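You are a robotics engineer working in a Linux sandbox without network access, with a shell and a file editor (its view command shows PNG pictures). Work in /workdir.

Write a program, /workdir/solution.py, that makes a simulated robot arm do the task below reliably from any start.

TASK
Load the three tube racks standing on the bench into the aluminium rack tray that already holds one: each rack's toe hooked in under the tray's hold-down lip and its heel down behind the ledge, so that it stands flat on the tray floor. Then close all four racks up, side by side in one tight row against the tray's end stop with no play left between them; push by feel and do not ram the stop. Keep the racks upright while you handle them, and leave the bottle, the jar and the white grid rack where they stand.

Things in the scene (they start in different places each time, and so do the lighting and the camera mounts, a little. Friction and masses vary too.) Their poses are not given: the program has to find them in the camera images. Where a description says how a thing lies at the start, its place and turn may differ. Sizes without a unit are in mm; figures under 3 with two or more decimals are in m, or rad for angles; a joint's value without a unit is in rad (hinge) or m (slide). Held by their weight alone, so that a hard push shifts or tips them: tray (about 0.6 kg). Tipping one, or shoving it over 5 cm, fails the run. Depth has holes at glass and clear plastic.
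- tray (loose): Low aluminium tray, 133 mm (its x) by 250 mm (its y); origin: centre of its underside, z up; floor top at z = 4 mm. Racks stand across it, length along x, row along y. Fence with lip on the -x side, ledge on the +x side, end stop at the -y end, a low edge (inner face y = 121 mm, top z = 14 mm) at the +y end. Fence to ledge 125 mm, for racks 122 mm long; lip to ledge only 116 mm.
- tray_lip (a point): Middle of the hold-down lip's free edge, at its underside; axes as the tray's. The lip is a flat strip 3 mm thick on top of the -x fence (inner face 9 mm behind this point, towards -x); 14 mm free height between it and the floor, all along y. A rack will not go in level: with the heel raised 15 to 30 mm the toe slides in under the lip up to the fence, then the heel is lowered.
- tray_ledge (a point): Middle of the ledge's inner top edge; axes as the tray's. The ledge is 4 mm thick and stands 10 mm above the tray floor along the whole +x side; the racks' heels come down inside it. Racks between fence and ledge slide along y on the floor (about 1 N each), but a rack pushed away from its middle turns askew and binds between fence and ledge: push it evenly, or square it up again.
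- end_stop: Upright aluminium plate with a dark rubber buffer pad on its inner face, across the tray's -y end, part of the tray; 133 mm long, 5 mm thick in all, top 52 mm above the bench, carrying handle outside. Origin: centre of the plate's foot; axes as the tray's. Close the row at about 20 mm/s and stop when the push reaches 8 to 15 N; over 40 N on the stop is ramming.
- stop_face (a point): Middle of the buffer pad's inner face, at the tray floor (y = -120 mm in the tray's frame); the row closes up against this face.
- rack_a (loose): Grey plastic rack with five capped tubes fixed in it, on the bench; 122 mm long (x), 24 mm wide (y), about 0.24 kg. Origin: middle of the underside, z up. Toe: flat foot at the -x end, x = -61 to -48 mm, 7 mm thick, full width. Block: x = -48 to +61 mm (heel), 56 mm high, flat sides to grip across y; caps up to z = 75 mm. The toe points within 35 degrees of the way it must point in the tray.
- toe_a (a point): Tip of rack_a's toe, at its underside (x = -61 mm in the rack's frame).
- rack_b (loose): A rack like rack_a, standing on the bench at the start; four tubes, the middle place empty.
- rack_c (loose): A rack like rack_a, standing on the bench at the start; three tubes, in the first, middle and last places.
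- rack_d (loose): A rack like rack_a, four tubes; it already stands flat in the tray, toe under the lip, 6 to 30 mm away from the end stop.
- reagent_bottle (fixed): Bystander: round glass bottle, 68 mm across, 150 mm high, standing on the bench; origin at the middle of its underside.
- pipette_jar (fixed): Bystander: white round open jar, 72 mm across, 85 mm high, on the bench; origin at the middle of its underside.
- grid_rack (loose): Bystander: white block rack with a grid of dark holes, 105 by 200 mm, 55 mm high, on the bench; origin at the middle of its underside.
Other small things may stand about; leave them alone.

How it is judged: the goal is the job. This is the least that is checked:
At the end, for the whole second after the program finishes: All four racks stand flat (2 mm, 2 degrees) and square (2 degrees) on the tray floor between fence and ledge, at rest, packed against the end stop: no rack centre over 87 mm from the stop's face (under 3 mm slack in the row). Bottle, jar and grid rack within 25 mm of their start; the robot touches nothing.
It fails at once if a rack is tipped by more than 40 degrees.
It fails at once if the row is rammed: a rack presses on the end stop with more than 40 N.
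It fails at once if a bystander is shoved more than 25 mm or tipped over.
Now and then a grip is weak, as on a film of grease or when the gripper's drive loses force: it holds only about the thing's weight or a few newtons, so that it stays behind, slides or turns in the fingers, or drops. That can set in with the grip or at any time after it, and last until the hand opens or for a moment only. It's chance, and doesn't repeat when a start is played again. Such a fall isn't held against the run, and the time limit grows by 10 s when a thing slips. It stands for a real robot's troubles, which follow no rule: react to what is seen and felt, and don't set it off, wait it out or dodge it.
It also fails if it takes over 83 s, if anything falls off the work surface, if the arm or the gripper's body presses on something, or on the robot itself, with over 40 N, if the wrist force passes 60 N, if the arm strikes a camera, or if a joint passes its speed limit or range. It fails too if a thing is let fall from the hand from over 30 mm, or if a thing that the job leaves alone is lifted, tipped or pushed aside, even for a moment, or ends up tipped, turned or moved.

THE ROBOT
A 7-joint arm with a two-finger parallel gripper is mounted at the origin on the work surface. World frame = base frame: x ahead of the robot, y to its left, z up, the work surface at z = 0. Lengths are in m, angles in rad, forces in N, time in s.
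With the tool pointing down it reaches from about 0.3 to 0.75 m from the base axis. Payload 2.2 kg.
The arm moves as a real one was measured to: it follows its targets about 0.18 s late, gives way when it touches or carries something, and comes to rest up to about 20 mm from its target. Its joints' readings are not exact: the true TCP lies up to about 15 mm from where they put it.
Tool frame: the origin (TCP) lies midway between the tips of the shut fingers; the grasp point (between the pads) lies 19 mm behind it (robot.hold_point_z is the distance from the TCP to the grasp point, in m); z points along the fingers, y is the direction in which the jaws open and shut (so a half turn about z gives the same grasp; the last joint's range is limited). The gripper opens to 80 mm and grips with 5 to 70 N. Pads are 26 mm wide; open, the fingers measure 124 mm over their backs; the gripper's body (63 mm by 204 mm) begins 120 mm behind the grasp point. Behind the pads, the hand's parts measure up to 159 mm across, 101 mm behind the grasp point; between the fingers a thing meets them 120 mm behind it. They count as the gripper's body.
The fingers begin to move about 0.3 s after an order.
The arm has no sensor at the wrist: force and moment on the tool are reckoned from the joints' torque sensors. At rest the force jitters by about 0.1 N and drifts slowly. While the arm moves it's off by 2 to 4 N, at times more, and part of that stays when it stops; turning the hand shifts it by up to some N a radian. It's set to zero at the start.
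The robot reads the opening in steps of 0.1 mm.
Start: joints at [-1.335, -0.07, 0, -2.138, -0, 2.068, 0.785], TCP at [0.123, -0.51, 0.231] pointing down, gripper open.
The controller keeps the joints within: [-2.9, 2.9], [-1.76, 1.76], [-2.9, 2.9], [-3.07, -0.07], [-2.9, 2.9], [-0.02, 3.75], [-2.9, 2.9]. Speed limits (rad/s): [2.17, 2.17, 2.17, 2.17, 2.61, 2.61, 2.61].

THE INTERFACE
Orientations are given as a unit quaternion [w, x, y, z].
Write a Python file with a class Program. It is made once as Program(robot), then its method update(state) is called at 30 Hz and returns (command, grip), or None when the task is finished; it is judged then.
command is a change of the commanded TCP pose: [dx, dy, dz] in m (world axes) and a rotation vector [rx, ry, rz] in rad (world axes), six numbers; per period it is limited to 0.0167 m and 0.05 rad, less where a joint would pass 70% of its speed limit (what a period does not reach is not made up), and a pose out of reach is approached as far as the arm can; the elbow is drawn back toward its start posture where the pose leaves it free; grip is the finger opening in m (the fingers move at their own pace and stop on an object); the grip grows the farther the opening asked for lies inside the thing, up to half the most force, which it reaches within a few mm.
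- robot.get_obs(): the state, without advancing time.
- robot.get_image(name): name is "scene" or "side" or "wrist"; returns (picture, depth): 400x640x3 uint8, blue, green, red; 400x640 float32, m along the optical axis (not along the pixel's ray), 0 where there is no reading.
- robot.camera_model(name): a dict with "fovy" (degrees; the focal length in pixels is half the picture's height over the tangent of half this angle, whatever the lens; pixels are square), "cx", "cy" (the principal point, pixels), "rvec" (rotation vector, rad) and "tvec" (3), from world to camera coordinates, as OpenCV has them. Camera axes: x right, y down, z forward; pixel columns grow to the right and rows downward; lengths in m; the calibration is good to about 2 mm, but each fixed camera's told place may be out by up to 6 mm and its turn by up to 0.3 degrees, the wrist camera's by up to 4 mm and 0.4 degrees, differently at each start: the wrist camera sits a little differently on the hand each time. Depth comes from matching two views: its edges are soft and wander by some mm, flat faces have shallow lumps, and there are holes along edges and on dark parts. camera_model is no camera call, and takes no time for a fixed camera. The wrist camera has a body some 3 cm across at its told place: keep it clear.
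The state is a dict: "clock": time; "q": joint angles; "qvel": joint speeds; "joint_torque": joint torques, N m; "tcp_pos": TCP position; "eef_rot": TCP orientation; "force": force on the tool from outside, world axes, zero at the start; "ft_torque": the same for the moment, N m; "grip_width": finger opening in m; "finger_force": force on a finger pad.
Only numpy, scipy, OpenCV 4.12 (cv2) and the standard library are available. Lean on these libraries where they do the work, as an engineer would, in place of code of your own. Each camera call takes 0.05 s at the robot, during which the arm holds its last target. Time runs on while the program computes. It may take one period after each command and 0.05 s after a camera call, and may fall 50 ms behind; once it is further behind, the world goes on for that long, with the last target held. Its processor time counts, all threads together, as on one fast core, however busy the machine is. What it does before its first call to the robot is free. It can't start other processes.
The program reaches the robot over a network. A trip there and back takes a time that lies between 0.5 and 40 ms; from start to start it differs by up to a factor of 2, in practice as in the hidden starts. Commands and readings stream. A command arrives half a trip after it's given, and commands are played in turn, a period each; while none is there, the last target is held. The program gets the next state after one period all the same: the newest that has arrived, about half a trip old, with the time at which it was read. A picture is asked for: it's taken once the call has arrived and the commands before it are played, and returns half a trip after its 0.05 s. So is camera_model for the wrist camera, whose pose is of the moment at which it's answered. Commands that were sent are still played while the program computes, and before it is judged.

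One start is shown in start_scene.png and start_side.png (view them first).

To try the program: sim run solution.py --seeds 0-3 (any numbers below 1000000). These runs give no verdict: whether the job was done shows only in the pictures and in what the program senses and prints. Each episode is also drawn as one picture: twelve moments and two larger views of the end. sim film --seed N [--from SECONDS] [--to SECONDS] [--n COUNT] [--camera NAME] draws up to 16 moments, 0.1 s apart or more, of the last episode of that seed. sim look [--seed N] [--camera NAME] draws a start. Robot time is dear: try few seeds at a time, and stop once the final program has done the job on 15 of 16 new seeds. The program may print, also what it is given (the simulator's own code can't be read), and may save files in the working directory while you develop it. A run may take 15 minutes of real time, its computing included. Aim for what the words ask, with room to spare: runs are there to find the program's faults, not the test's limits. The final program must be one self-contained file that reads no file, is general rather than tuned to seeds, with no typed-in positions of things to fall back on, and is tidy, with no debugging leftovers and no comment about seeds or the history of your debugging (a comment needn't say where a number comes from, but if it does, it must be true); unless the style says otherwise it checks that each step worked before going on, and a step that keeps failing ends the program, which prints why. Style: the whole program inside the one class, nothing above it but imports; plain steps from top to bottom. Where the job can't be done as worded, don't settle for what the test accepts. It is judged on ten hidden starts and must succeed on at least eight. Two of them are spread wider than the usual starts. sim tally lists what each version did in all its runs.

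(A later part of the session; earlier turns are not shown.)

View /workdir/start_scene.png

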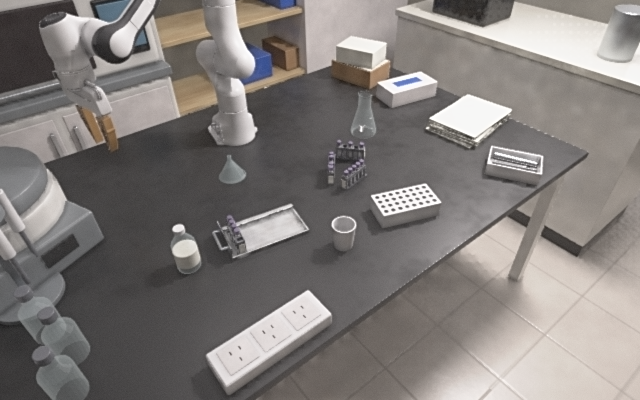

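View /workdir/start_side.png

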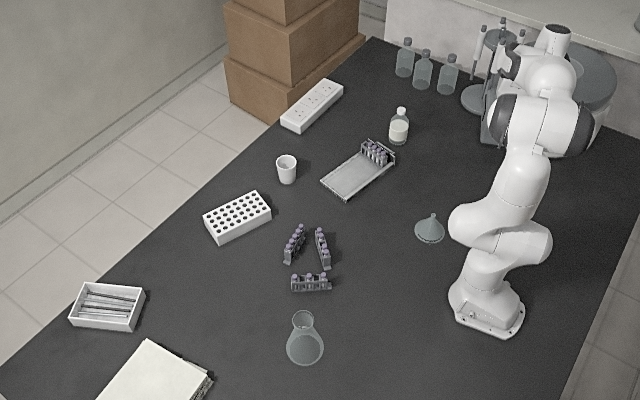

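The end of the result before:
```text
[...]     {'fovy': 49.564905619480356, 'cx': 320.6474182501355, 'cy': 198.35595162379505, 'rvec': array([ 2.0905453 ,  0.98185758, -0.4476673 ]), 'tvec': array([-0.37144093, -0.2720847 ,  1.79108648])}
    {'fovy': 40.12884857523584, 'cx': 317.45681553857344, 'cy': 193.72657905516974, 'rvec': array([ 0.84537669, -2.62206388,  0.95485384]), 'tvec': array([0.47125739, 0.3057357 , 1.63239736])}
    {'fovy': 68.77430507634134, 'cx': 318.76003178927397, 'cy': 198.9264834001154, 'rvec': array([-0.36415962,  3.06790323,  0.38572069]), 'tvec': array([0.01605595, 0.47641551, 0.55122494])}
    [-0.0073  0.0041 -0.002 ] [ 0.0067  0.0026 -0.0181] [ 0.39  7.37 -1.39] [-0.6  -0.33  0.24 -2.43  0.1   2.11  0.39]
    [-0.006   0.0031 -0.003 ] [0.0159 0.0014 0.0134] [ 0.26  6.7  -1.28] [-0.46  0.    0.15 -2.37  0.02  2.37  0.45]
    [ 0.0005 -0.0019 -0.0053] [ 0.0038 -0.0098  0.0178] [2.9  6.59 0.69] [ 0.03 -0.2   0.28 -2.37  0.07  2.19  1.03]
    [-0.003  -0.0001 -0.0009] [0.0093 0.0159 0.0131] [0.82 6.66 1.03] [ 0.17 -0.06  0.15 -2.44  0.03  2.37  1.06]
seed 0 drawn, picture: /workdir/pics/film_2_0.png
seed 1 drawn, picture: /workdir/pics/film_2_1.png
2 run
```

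```bash
cd /workdir; ls data; cat > vis.py <<'E'
import pickle,cv2,numpy as np,sys
from scipy.spatial.transform import Rotation as Rot
def cloud(d,m):
    f=200/np.tan(np.radians(m['fovy'])/2); v,u=np.mgrid[:400,:640]
    P=np.dstack([(u-m['cx'])/f*d,(v-m['cy'])/f*d,d]); R=cv2.Rodrigues(np.array(m['rvec']))[0]
    return (P-m['tvec'])@R
def hv(d,m,lo=-0.01,hi=0.09):
    z=cloud(d,m)[...,2]; c=cv2.applyColorMap(np.clip((z-lo)/(hi-lo)*255,0,255).astype(np.uint8),cv2.COLORMAP_TURBO); c[d==0]=0; return c
if __name__=='__main__':
  for k in (0,1):
    shots,log=pickle.load(open(f'data/probe_{k}.pkl','rb'))
    rows=[np.hstack([im,hv(d,m)]) for n,im,d,m,o in shots]
    cv2.imwrite(f'pics/a{k}.png',np.vstack([rows[i] for i in (3,6,7,10)]))
    cv2.imwrite(f'pics/b{k}.png',np.vstack([rows[i] for i in (0,1)]))
    for n,im,d,m,o in shots:
        if n=='wrist':
            R=cv2.Rodrigues(m['rvec'])[0]; C=-R.T@m['tvec']; Rt=Rot.from_quat(o['eef_rot'],scalar_first=True).as_matrix()
            print(np.round(Rt.T@(C-o['tcp_pos']),4), np.round(Rt.T@R.T,4).tolist())
E
python3 vis.py
```

View /workdir/pics/a0.png

View /workdir/pics/a1.png

View /workdir/pics/b1.png

```text
probe_0.pkl
probe_1.pkl
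[ 0.0736 -0.0158 -0.1865] [[0.0004, -0.9695, -0.245], [1.0, 0.0006, -0.0011], [0.0012, -0.245, 0.9695]]
[ 0.0736 -0.0158 -0.1865] [[0.0004, -0.9695, -0.245], [1.0, 0.0007, -0.0011], [0.0012, -0.245, 0.9695]]
[ 0.0736 -0.0158 -0.1865] [[0.0003, -0.9695, -0.245], [1.0, 0.0006, -0.0011], [0.0012, -0.245, 0.9695]]
[ 0.0736 -0.0157 -0.1865] [[0.0003, -0.9695, -0.245], [1.0, 0.0006, -0.0011], [0.0012, -0.245, 0.9695]]
[ 0.0736 -0.0157 -0.1865] [[0.0003, -0.9695, -0.245], [1.0, 0.0006, -0.0011], [0.0012, -0.245, 0.9695]]
[ 0.0736 -0.0158 -0.1865] [[0.0003, -0.9695, -0.245], [1.0, 0.0006, -0.0011], [0.0012, -0.245, 0.9695]]
[ 0.0736 -0.0158 -0.1865] [[0.0003, -0.9695, -0.245], [1.0, 0.0006, -0.0011], [0.0012, -0.245, 0.9695]]
[ 0.0736 -0.0158 -0.1865] [[0.0003, -0.9695, -0.245], [1.0, 0.0006, -0.0011], [0.0012, -0.245, 0.9695]]
[ 0.0736 -0.0158 -0.1865] [[0.0004, -0.9695, -0.245], [1.0, 0.0006, -0.0011], [0.0012, -0.245, 0.9695]]
[ 0.0736 -0.0158 -0.1865] [[0.0003, -0.9695, -0.245], [1.0, 0.0006, -0.0011], [0.0012, -0.245, 0.9695]]
```

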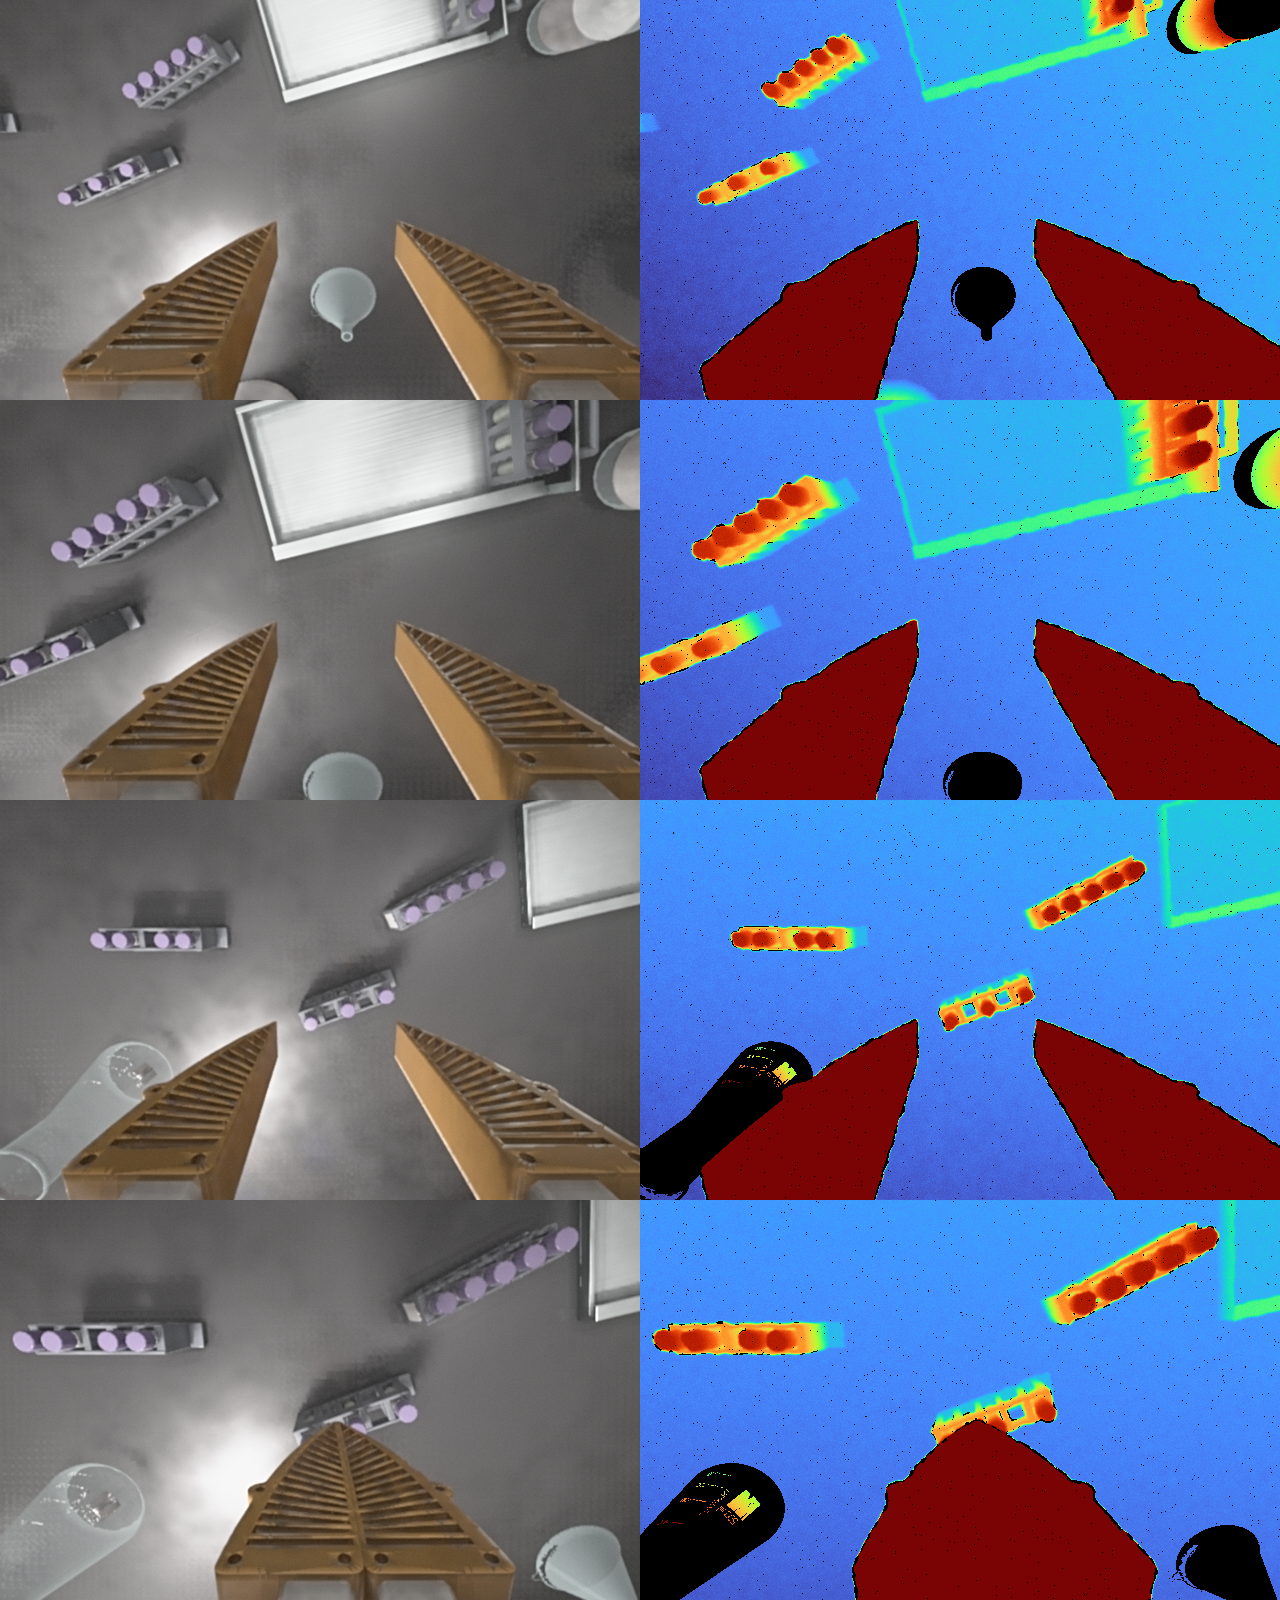

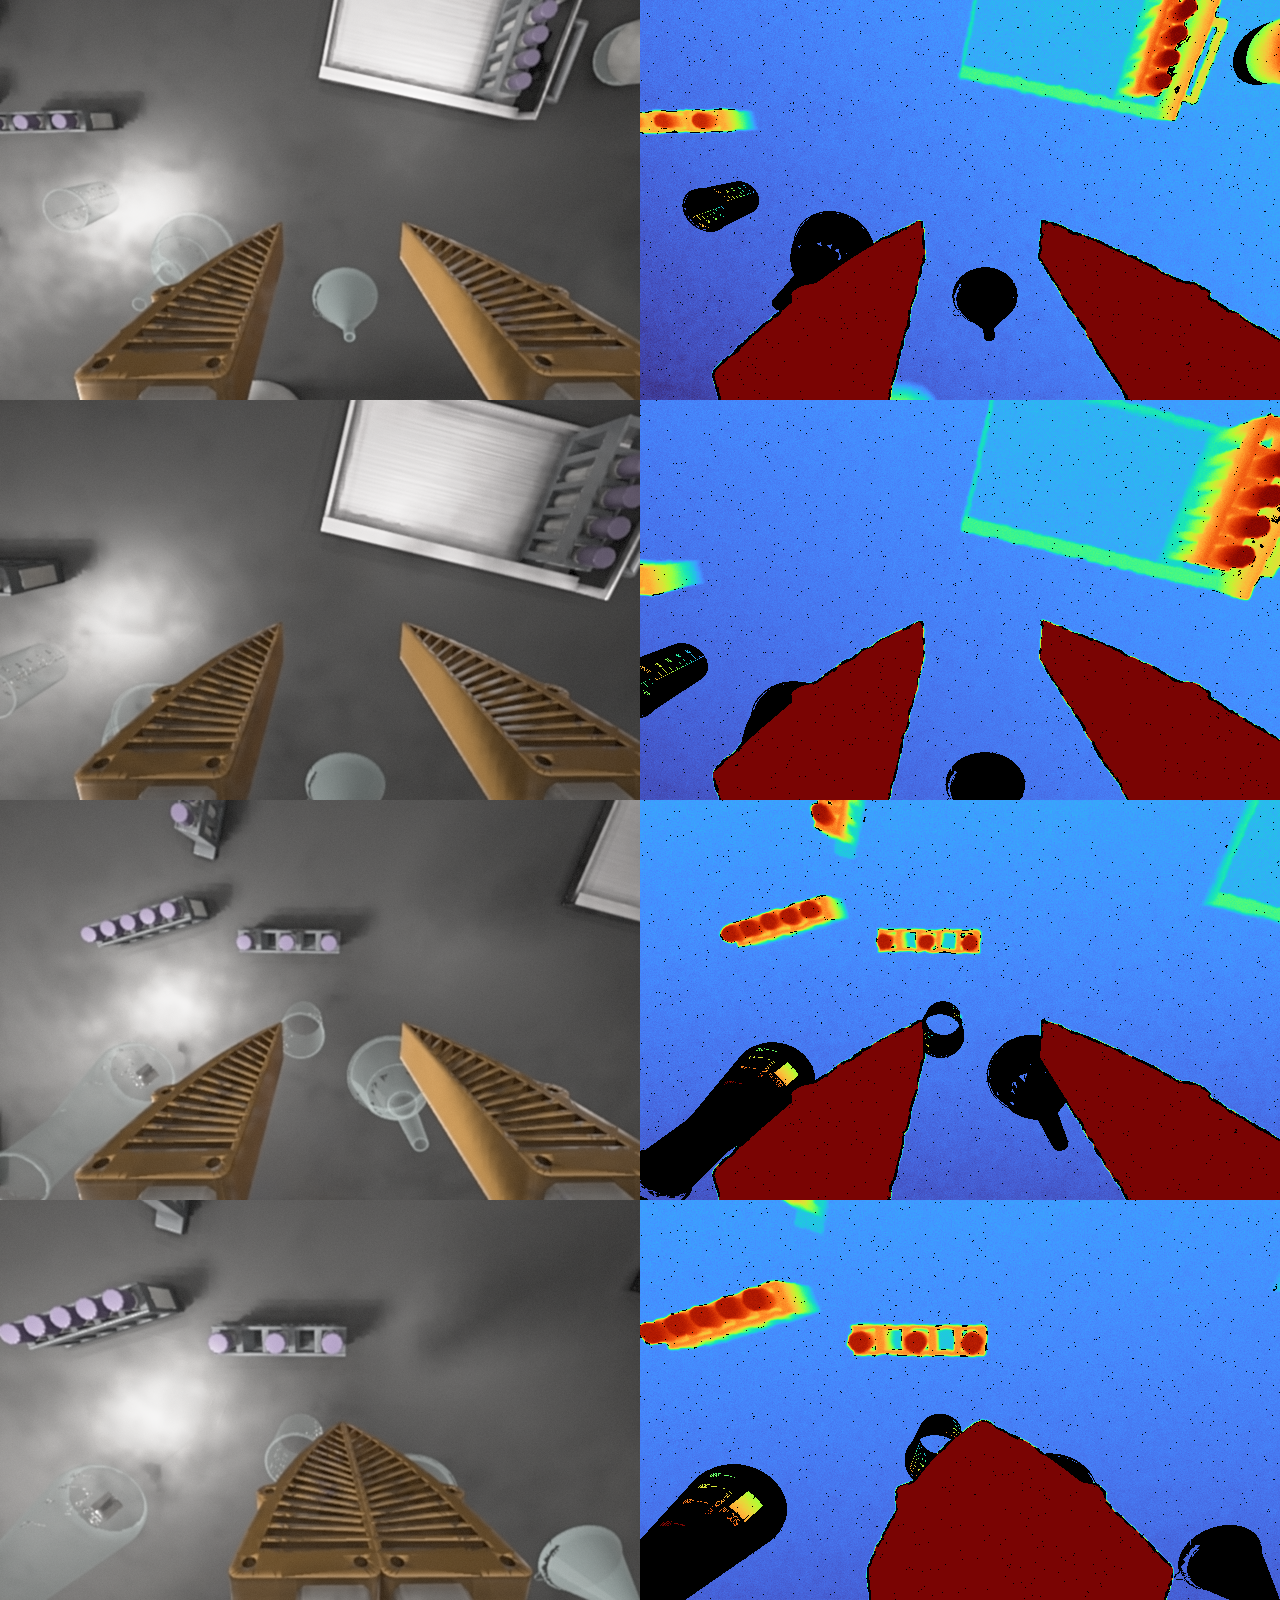

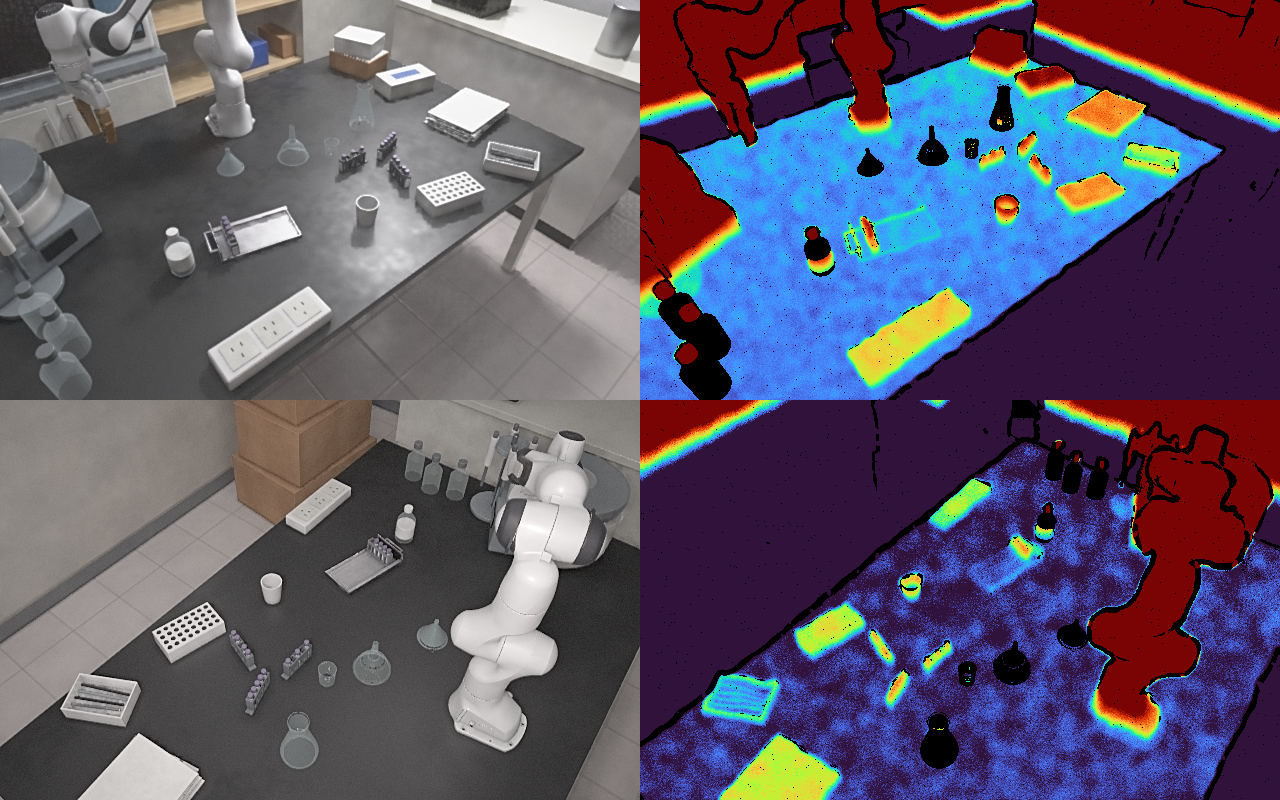

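```bash
cd /workdir; for s in 3 4 5 6 7 8 9 10 11 12 13 14; do sim look --seed $s --camera side; done >/dev/null; ls pics; python3 - <<'E'
import cv2,numpy as np,glob,re
fs=sorted(glob.glob('pics/look_*.png'),key=lambda f:int(re.findall(r'\d+',f)[0]))[-12:]
ims=[cv2.resize(cv2.imread(f)[70:380,150:490],None,fx=1.4,fy=1.4) for f in fs]
cv2.imwrite('pics/m.png',np.vstack([np.hstack(ims[i:i+4]) for i in (0,4,8)]))
import pickle
from scipy.spatial.transform import Rotation as Rot
np.set_printoptions(suppress=True,linewidth=200,precision=2)
shots,log=pickle.load(open('data/probe_0.pkl','rb'))
for st,p,q in log[::4]:
    print('%.2f'%st['clock'],p*1000,(st['tcp_pos']-p)*1000,st['force'],st['ft_torque'],st['grip_width'],st['finger_force'])
E
```

View /workdir/pics/m.png

```text
a0.png
a1.png
b0.png
b1.png
film_2_0.png
film_2_1.png
look_1.png
look_10.png
look_11.png
look_12.png
look_13.png
look_14.png
look_2.png
look_3.png
look_4.png
look_5.png
look_6.png
look_7.png
look_8.png
look_9.png
0.00 [ 122.65 -509.16  229.94] [-0.25 -0.3   0.01] [0. 0. 0.] [ 0.   -0.01  0.  ] 0.080481 0.0
0.29 [ 128.26 -502.38  229.76] [-5.86 -7.08  0.2 ] [-0.03 -0.09 -0.02] [-0.01 -0.    0.01] 0.080481 0.0
0.42 [ 140.49 -487.62  229.35] [-17.12 -20.84  -0.2 ] [-1.08  0.41  0.44] [-0.05  0.09 -0.06] 0.080481 0.0
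0.56 [ 158.26 -466.14  228.75] [-27.34 -36.14  -2.83] [-0.87 -1.19  0.2 ] [-0.16  0.1  -0.03] 0.080064 0.0
0.69 [ 180.54 -439.24  228.01] [-33.97 -48.13  -4.83] [ 0.16 -0.36 -1.  ] [-0.06  0.03  0.04] 0.080064 0.0
0.82 [ 206.25 -408.18  227.15] [-38.38 -56.33  -4.36] [ 0.43  2.21 -1.04] [0.06 0.   0.07] 0.080064 0.0
0.96 [ 234.35 -374.24  226.21] [-41.23 -61.13  -2.62] [ 0.23  2.48 -0.64] [0.05 0.01 0.07] 0.080064 0.0
1.09 [ 263.77 -338.71  225.22] [-42.33 -62.73  -1.14] [1.92 0.96 0.19] [-0.04 -0.09  0.19] 0.080064 0.0
1.23 [ 293.45 -302.86  224.23] [-42.56 -61.91  -0.38] [1.49 2.78 1.74] [-0.08 -0.13  0.22] 0.080064 0.0
1.36 [ 322.34 -267.96  223.27] [-41.9  -59.19  -0.15] [1.35 3.   1.17] [-0.02 -0.12  0.22] 0.080064 0.0
1.49 [ 349.37 -235.31  222.36] [-40.23 -54.87  -0.2 ] [2.35 3.26 1.32] [ 0.01 -0.15  0.3 ] 0.080064 0.0
1.62 [ 373.5  -206.16  221.55] [-37.34 -49.08  -0.39] [3.14 4.97 0.14] [ 0.16 -0.12  0.45] 0.080064 0.0
1.76 [ 393.66 -181.81  220.88] [-33.68 -41.6   -0.34] [1.9  4.4  0.14] [ 0.15 -0.09  0.35] 0.080064 0.0
1.89 [ 408.79 -163.54  220.37] [-30.3  -31.97  -0.09] [2.15 5.24 0.41] [ 0.16 -0.11  0.42] 0.080064 0.0
2.02 [ 417.84 -152.61  220.07] [-25.64 -20.44  -0.38] [3.03 7.04 0.87] [ 0.23 -0.15  0.58] 0.080064 0.0
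2.16 [ 420. -150.  220.] [-17.26  -7.25  -0.95] [ 1.06  6.45 -1.36] [0.29 0.08 0.47] 0.080064 0.0
2.29 [ 420. -150.  220.] [-10.75   0.66  -1.64] [ 1.95  7.34 -0.91] [0.26 0.02 0.57] 0.080064 0.0
2.42 [ 420. -150.  220.] [-8.53  2.46 -2.39] [ 1.5   7.35 -1.04] [0.23 0.05 0.6 ] 0.080064 0.0
2.56 [ 420. -150.  220.] [-8.17  2.26 -2.63] [ 1.04  7.28 -1.18] [0.19 0.1  0.6 ] 0.080064 0.0
2.69 [ 420. -150.  220.] [-7.98  2.51 -2.51] [ 0.97  7.28 -1.21] [0.19 0.11 0.6 ] 0.080064 0.0
2.83 [ 420. -150.  220.] [-7.61  3.38 -2.25] [ 0.85  7.59 -1.54] [0.21 0.14 0.61] 0.080064 0.0
2.96 [ 420. -150.  220.] [-7.34  4.06 -2.07] [ 0.37  7.42 -1.29] [0.2  0.13 0.6 ] 0.080064 0.0
3.24 [ 422.92 -150.    215.14] [-10.24   4.15   2.75] [ 0.46  7.59 -1.2 ] [0.19 0.13 0.61] 0.080064 0.0
3.38 [ 430.52 -150.    202.46] [-16.76   3.9   14.59] [-0.14  7.93 -0.44] [0.19 0.15 0.62] 0.080064 0.0
3.51 [ 441.12 -150.    184.8 ] [-22.44   3.48  26.91] [ 0.93  8.44 -0.09] [0.2  0.13 0.69] 0.080064 0.0
3.64 [ 453.   -150.    165.01] [-25.91   3.09  33.73] [ 2.33  7.13 -0.51] [0.17 0.09 0.63] 0.080064 0.0
3.77 [ 464.44 -150.    145.93] [-27.53   2.87  33.31] [ 1.36  8.64 -2.24] [0.22 0.23 0.72] 0.080064 0.0
3.91 [ 473.76 -150.    130.4 ] [-26.23   3.18  27.57] [1.16 7.36 0.59] [ 0.12 -0.04  0.62] 0.080064 0.0
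4.04 [ 479.24 -150.    121.27] [-21.23   3.62  17.58] [ 0.97  7.68 -0.7 ] [0.17 0.04 0.63] 0.080064 0.0
4.17 [ 480. -150.  120.] [-13.71   3.92   4.25] [ 1.96  7.42 -0.91] [ 0.15 -0.01  0.63] 0.080064 0.0
4.31 [ 480. -150.  120.] [-9.29  4.   -3.43] [ 1.65  7.21 -1.26] [0.15 0.02 0.61] 0.080064 0.0
4.44 [ 480. -150.  120.] [-7.6   3.54 -4.25] [ 0.39  6.96 -1.36] [0.16 0.12 0.58] 0.080064 0.0
4.58 [ 480. -150.  120.] [-6.39  3.11 -3.26] [ 0.8   6.8  -1.45] [0.16 0.14 0.56] 0.080064 0.0
4.71 [ 480. -150.  120.] [-6.03  3.1  -3.  ] [ 0.3   6.69 -1.35] [0.15 0.14 0.54] 0.080064 0.0
4.84 [ 480. -150.  120.] [-6.03  3.13 -3.01] [ 0.31  6.75 -1.3 ] [0.15 0.13 0.55] 0.080064 0.0
4.97 [ 479.96 -149.56  120.12] [-5.99  2.67 -3.12] [ 0.26  6.7  -1.28] [0.14 0.14 0.54] 0.080064 0.0
5.17 [ 478.97 -139.71  122.74] [-4.99 -7.12 -5.75] [ 0.22  6.71 -1.13] [0.13 0.12 0.55] 0.080064 0.0
5.30 [ 476.88 -118.8   128.32] [ -2.05 -25.25 -11.33] [ 0.1   6.04 -0.67] [0.04 0.11 0.55] 0.080064 0.0
5.43 [473.94 -89.35 136.17] [  4.46 -43.63 -18.43] [ 0.33  4.41 -0.15] [-0.04  0.06  0.43] 0.080064 0.0
5.57 [470.39 -53.9  145.63] [ 12.69 -57.29 -23.33] [ 2.57  5.36 -0.17] [-0.01 -0.07  0.54] 0.080064 0.0
5.70 [466.5  -14.98 156.01] [ 16.8  -64.02 -25.24] [1.17 5.3  0.25] [ 0.06 -0.07  0.48] 0.080064 0.0
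5.83 [462.51  24.9  166.64] [ 17.83 -65.3  -24.54] [ 2.35  6.05 -0.3 ] [ 0.12 -0.03  0.54] 0.080064 0.0
5.97 [458.68  63.19 176.85] [ 16.95 -62.09 -22.45] [0.25 6.9  0.2 ] [0.18 0.01 0.54] 0.080064 0.0
6.10 [455.26  97.38 185.97] [ 14.72 -55.96 -20.08] [ 2.18  7.3  -0.7 ] [0.24 0.05 0.6 ] 0.080064 0.0
6.23 [452.51 124.93 193.31] [ 10.32 -47.32 -18.89] [0.72 7.7  0.08] [0.25 0.05 0.59] 0.080064 0.0
6.37 [450.67 143.31 198.22] [  5.66 -35.5  -16.91] [ 0.53  6.77 -0.97] [0.27 0.15 0.51] 0.080064 0.0
6.50 [450. 150. 200.] [  2.82 -19.33 -12.55] [ 2.96  6.76 -0.3 ] [0.29 0.01 0.53] 0.080064 0.0
6.63 [450. 150. 200.] [ 1.26 -6.13 -8.24] [3.67 7.8  0.22] [ 0.29 -0.03  0.64] 0.080064 0.0
6.77 [450. 150. 200.] [ 0.86 -2.38 -6.84] [2.88 7.25 0.45] [ 0.23 -0.04  0.61] 0.080064 0.0
6.90 [450. 150. 200.] [ 0.95 -3.04 -6.53] [3.12 7.32 0.  ] [ 0.18 -0.02  0.67] 0.080064 0.0
7.03 [450. 150. 200.] [ 1.09 -3.56 -6.12] [3.72 7.25 0.27] [ 0.17 -0.07  0.67] 0.080064 0.0
7.17 [450. 150. 200.] [ 0.94 -3.08 -5.74] [3.29 7.09 0.13] [ 0.16 -0.04  0.65] 0.080064 0.0
7.30 [450. 150. 200.] [ 0.66 -2.25 -5.41] [2.92 6.8  0.15] [ 0.17 -0.05  0.61] 0.080064 0.0
7.59 [450.   150.   197.76] [ 0.3  -1.16 -2.65] [2.39 6.69 0.57] [ 0.13 -0.06  0.59] 0.080064 0.0
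7.72 [450.   150.   188.97] [ 0.3  -1.02  6.28] [2.63 6.61 0.75] [ 0.12 -0.08  0.59] 0.080064 0.0
7.86 [450.   150.   175.62] [-0.3  -0.48 18.42] [2.76 6.43 1.56] [ 0.12 -0.14  0.57] 0.078813 0.0
7.99 [450. 150. 160.] [-2.44 -0.24 27.  ] [3.68 5.62 2.63] [ 0.06 -0.22  0.53] 0.06755399999999999 0.0
8.12 [450.   150.   144.38] [-2.61 -0.3  28.9 ] [2.82 6.4  2.04] [ 0.11 -0.2   0.56] 0.054348999999999995 0.0
8.26 [450.   150.   131.03] [-2.64 -0.42 25.12] [1.44 6.93 0.78] [ 0.13 -0.1   0.58] 0.041005 0.0
8.39 [450.   150.   122.24] [-2.82 -0.5  17.59] [1.41 6.26 0.63] [ 0.13 -0.11  0.53] 0.027660999999999998 0.0
8.53 [450. 150. 120.] [-3.01 -0.48  7.17] [1.46 6.86 0.13] [ 0.15 -0.09  0.57] 0.014317 0.0
8.66 [450. 150. 120.] [-3.18 -0.38  0.15] [1.03 6.71 0.27] [ 0.14 -0.09  0.57] 0.002224 0.0
8.79 [450. 150. 120.] [-3.15 -0.27 -1.14] [1.   6.74 1.06] [ 0.14 -0.1   0.55] 0.00041699999999999994 0.0
8.93 [450. 150. 120.] [-3.07 -0.09 -1.07] [0.88 6.63 1.14] [ 0.13 -0.11  0.55] 0.00041699999999999994 0.0
9.06 [450. 150. 120.] [-3.05 -0.02 -1.02] [0.94 6.69 0.92] [ 0.14 -0.11  0.55] 0.00041699999999999994 0.0
9.19 [450. 150. 120.] [-3.02 -0.03 -0.98] [0.92 6.57 1.06] [ 0.14 -0.11  0.53] 0.00041699999999999994 0.0
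9.32 [450. 150. 120.] [-3.01 -0.07 -0.95] [0.84 6.72 1.02] [ 0.13 -0.11  0.55] 0.00041699999999999994 0.0
```

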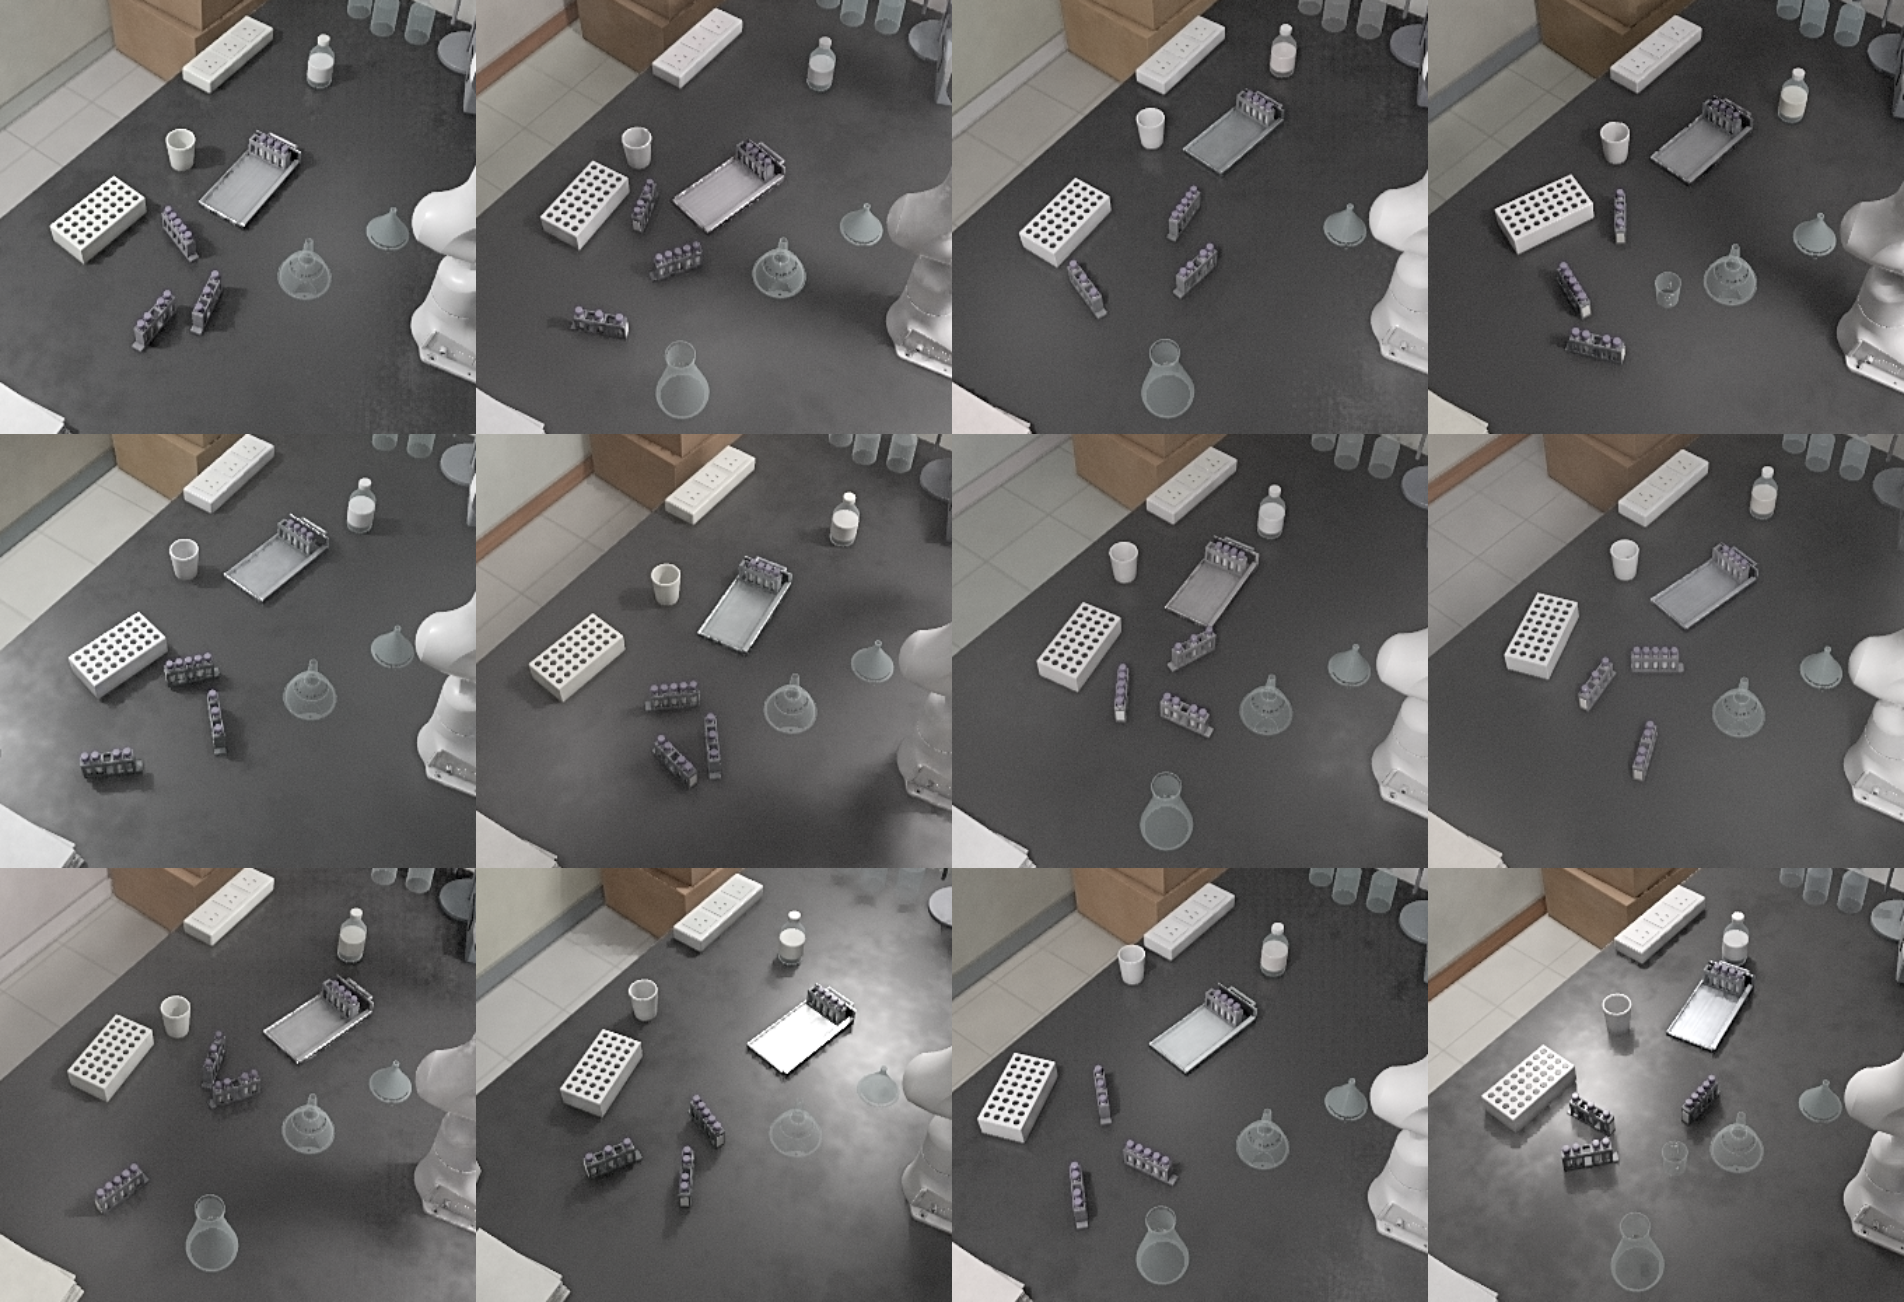

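```bash
cd /workdir; python3 - <<'E'
from vis import *
np.set_printoptions(suppress=True,linewidth=200,precision=1)
out=[]
for k in (0,1):
    shots,log=pickle.load(open(f'data/probe_{k}.pkl','rb'))
    n,im,d,m,o=shots[3]
    P=cloud(d,m); Rt=Rot.from_quat(o['eef_rot'],scalar_first=True).as_matrix(); T=(P-o['tcp_pos'])@Rt*1000
    hsv=cv2.cvtColor(im,cv2.COLOR_BGR2HSV); ok=(d>0)&(d<0.23)
    print(o['grip_width'], d[ok].min())
    Q=T[ok]
    for z in list(range(6,-12,-2))+list(range(-12,-130,-8)):
        s=Q[abs(Q[:,2]-z)<1]; r=[z]
        for sg in (-1,1):
            t=s[s[:,1]*sg>0]
            if len(t)>2: r+=[len(t),np.percentile(t[:,0],[2,50,98]),np.percentile(t[:,1],[2,98])]
        print(*r)
    cv=np.zeros((600,1100,3),np.uint8)
    for p,c in zip(Q,im[ok]):
        cv2.circle(cv,(int(400+p[1]*4),int(550+p[2]*4)),1,c.tolist(),-1); cv2.circle(cv,(int(950+p[0]*4),int(550+p[2]*4)),1,c.tolist(),-1)
    out.append(cv)
cv2.imwrite('pics/m.png',np.vstack(out))
shots,log=pickle.load(open(f'data/probe_1.pkl','rb'))
a=shots[10]; b=shots[6]
z=lambda x:cv2.resize(x,None,fx=3,fy=3,interpolation=cv2.INTER_CUBIC)
cv2.imwrite('pics/n.png',np.vstack([np.hstack([z(a[1][50:200,0:360]),z(hv(a[2],a[3])[50:200,0:360])]),np.hstack([z(b[1][0:220,280:]),z(hv(b[2],b[3],0,0.04)[0:220,280:])])]))
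E
```

View /workdir/pics/m.png

View /workdir/pics/n.png

```text
0.080064 0.067833796
6 5 [-21.7  -0.9   2.2] [-60.2 -45.9] 3 [-18.9 -17.2 -11.6] [ 38.7 102.2]
4 7 [-15.   -1.9   7.6] [-72.2 -46.6] 6 [-60.6  -2.2   6.5] [38.2 66.1]
2 7 [-115.2   -2.8    3. ] [-75.8 -45.5] 6 [-32.   -3.3   7.7] [38.5 76.3]
0 7 [-30.8  -1.2   8.7] [-51.3 -45.2] 7 [-59.2  -5.9  10.3] [ 36.8 171.3]
-2 5 [-10.3   7.9  10.3] [-53.8 -45.7] 6 [-13.1   8.2  11.1] [36.  46.6]
-4 6 [-124.5   -4.    10.7] [-197.8  -44.8] 17 [-20.9   6.5  12.1] [35.6 61.5]
-6 10 [-7.9  9.5 11.3] [-53.8 -44.3] 22 [-15.7   3.2  10.8] [35.2 65.7]
-8 21 [-13.    6.9  11.4] [-74.3 -44.2] 25 [-24.6  -1.1  12.5] [35.1 49.1]
-10 12 [ 1.9 11.3 11.6] [-61.7 -44.1] 43 [-35.5   5.7  12.8] [34.8 54.2]
-12 35 [-22.    8.8  11.9] [-74.5 -43.8] 54 [-14.6   7.1  12.4] [34.7 89.9]
-20 54 [-7.2  9.8 12. ] [-62.9 -43.7] 76 [-22.8   8.9  12.5] [34.9 50.8]
-28 59 [-34.3  10.3  12.5] [-85.1 -43.6] 93 [-9.9  8.8 12.6] [34.7 61.3]
-36 85 [-12.8   9.9  12.5] [-94.6 -43.6] 104 [-15.4   8.5  12.7] [34.8 65.7]
-44 97 [-12.6  10.2  12.5] [-67.3 -43.6] 114 [-12.8   9.6  12.9] [34.7 58.4]
-52 116 [-28.9  10.5  12.4] [-85.9 -43.7] 144 [-20.9   9.4  12.9] [34.8 60.2]
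-60 140 [-12.   10.6  12.6] [-72.1 -43.5] 181 [-14.6  10.   13. ] [34.9 70.6]
-68 191 [-11.7  11.1  12.9] [-83.5 -43.5] 267 [-16.6  11.   13. ] [34.8 65.7]
-76 260 [-11.2  11.3  12.6] [-78.9 -43.4] 316 [-11.3  11.2  13.2] [35.1 75.7]
-84 366 [-12.   11.5  12.7] [-81.1 -43.5] 447 [-10.8  11.6  13.2] [35.1 73.1]
-92 360 [-17.3  11.5  12.9] [-89.4 -43.5] 426 [-12.3  11.5  13.2] [35. 74.]
-100 584 [-10.2  11.4  12.8] [-80.2 -43.4] 678 [-10.7  11.6  13.2] [34.9 71. ]
-108 709 [-9.1 11.4 12.9] [-80.9 -43.4] 740 [-10.4  11.4  13.2] [35.1 72.3]
-116 698 [-4.9 12.  13. ] [-84.3 -43.3] 840 [-5.2 12.2 13.3] [35.2 73.5]
-124 1758 [ 3.5 11.4 13. ] [-81.6 -44. ] 1910 [ 3.8 11.1 13.5] [35.6 66.8]
0.080064 0.06867679
6 3 [-36.4 -22.2   5.9] [-47.2 -43.3] 4 [-15.2   1.8   6.9] [41.9 69.5]
4 3 [-15.8   5.6   5.8] [-49.1 -42.1] 8 [-21.3  -9.3   8. ] [41.3 68.9]
2 3 [-15.9  -9.1   8.3] [-44.2 -41.4] 5 [-76.3  -2.    8.1] [41.2 79.2]
0 3 [-13.2   5.9   8. ] [-50.3 -41.7] 3 [-15.    7.    7.8] [40.6 41.2]
-2 5 [-33.5   5.5  10.3] [-46.2 -41.3] 10 [-53.7   1.8  10. ] [40.1 71.7]
-4 7 [-21.4   5.1  10.4] [-46.5 -40.7] 14 [-32.9   5.6  10.5] [39.6 55.9]
-6 7 [-14.4  10.4  11.5] [-46.8 -40.9] 24 [-25.2  -4.6  10.7] [38.9 52.7]
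-8 16 [-15.7   4.6  11.6] [-51.  -40.2] 27 [-15.6   6.   11.4] [38.8 57.9]
-10 25 [-12.3   8.8  12.1] [-50.1 -39.9] 45 [-20.    1.9  11.9] [38.4 96.8]
-12 27 [-31.7   9.6  11.9] [-49.7 -40.3] 54 [-12.3   3.3  11.6] [38.6 46.1]
-20 50 [-43.5   8.9  11.4] [-57.7 -39.7] 84 [-21.8   6.8  11.8] [38.8 87.5]
-28 58 [-23.4   9.9  12. ] [-59.4 -39.6] 100 [-12.    7.6  11.7] [38.5 65.1]
-36 76 [-20.8  10.8  12.4] [-57.8 -40. ] 104 [-14.1   7.8  11.9] [38.8 60.6]
-44 102 [-9.3 10.2 12.2] [-60.6 -39.9] 133 [-15.1   7.6  12.1] [38.7 81.5]
-52 111 [-13.6  10.2  12. ] [-64.3 -39.8] 162 [-12.8   8.2  12.1] [39.1 70.1]
-60 130 [-13.1  10.9  12. ] [-67.9 -39.7] 189 [-12.9   9.4  12.4] [39.1 74. ]
-68 181 [-16.3  11.   12.3] [-69.6 -39.6] 253 [-16.6  10.1  12.4] [39.2 88.4]
-76 268 [-13.2  10.9  12.1] [-72.2 -39.6] 338 [-13.3  10.1  12.2] [39.2 71.3]
-84 357 [-11.8  11.1  12.5] [-78.3 -39.5] 400 [-11.8  10.8  12.3] [39.3 77.5]
-92 372 [-9.5 10.9 12.4] [-76.  -39.3] 434 [-12.9  10.5  12.4] [39.1 74.3]
-100 502 [-10.3  11.   12.4] [-75.9 -39.4] 705 [-11.   10.5  12.3] [39.3 76. ]
-108 904 [-8.  10.8 12.3] [-76.9 -39.3] 795 [-11.7  10.5  12.3] [39.3 76.6]
-116 539 [-4.7 11.2 12.4] [-78.4 -39.2] 781 [-4.7 11.5 12.5] [39.2 74.7]
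-124 1183 [ 3.8 11.6 12.8] [-78.3 -39.4] 1445 [ 3.6 10.7 12.8] [39.7 67.4]
```

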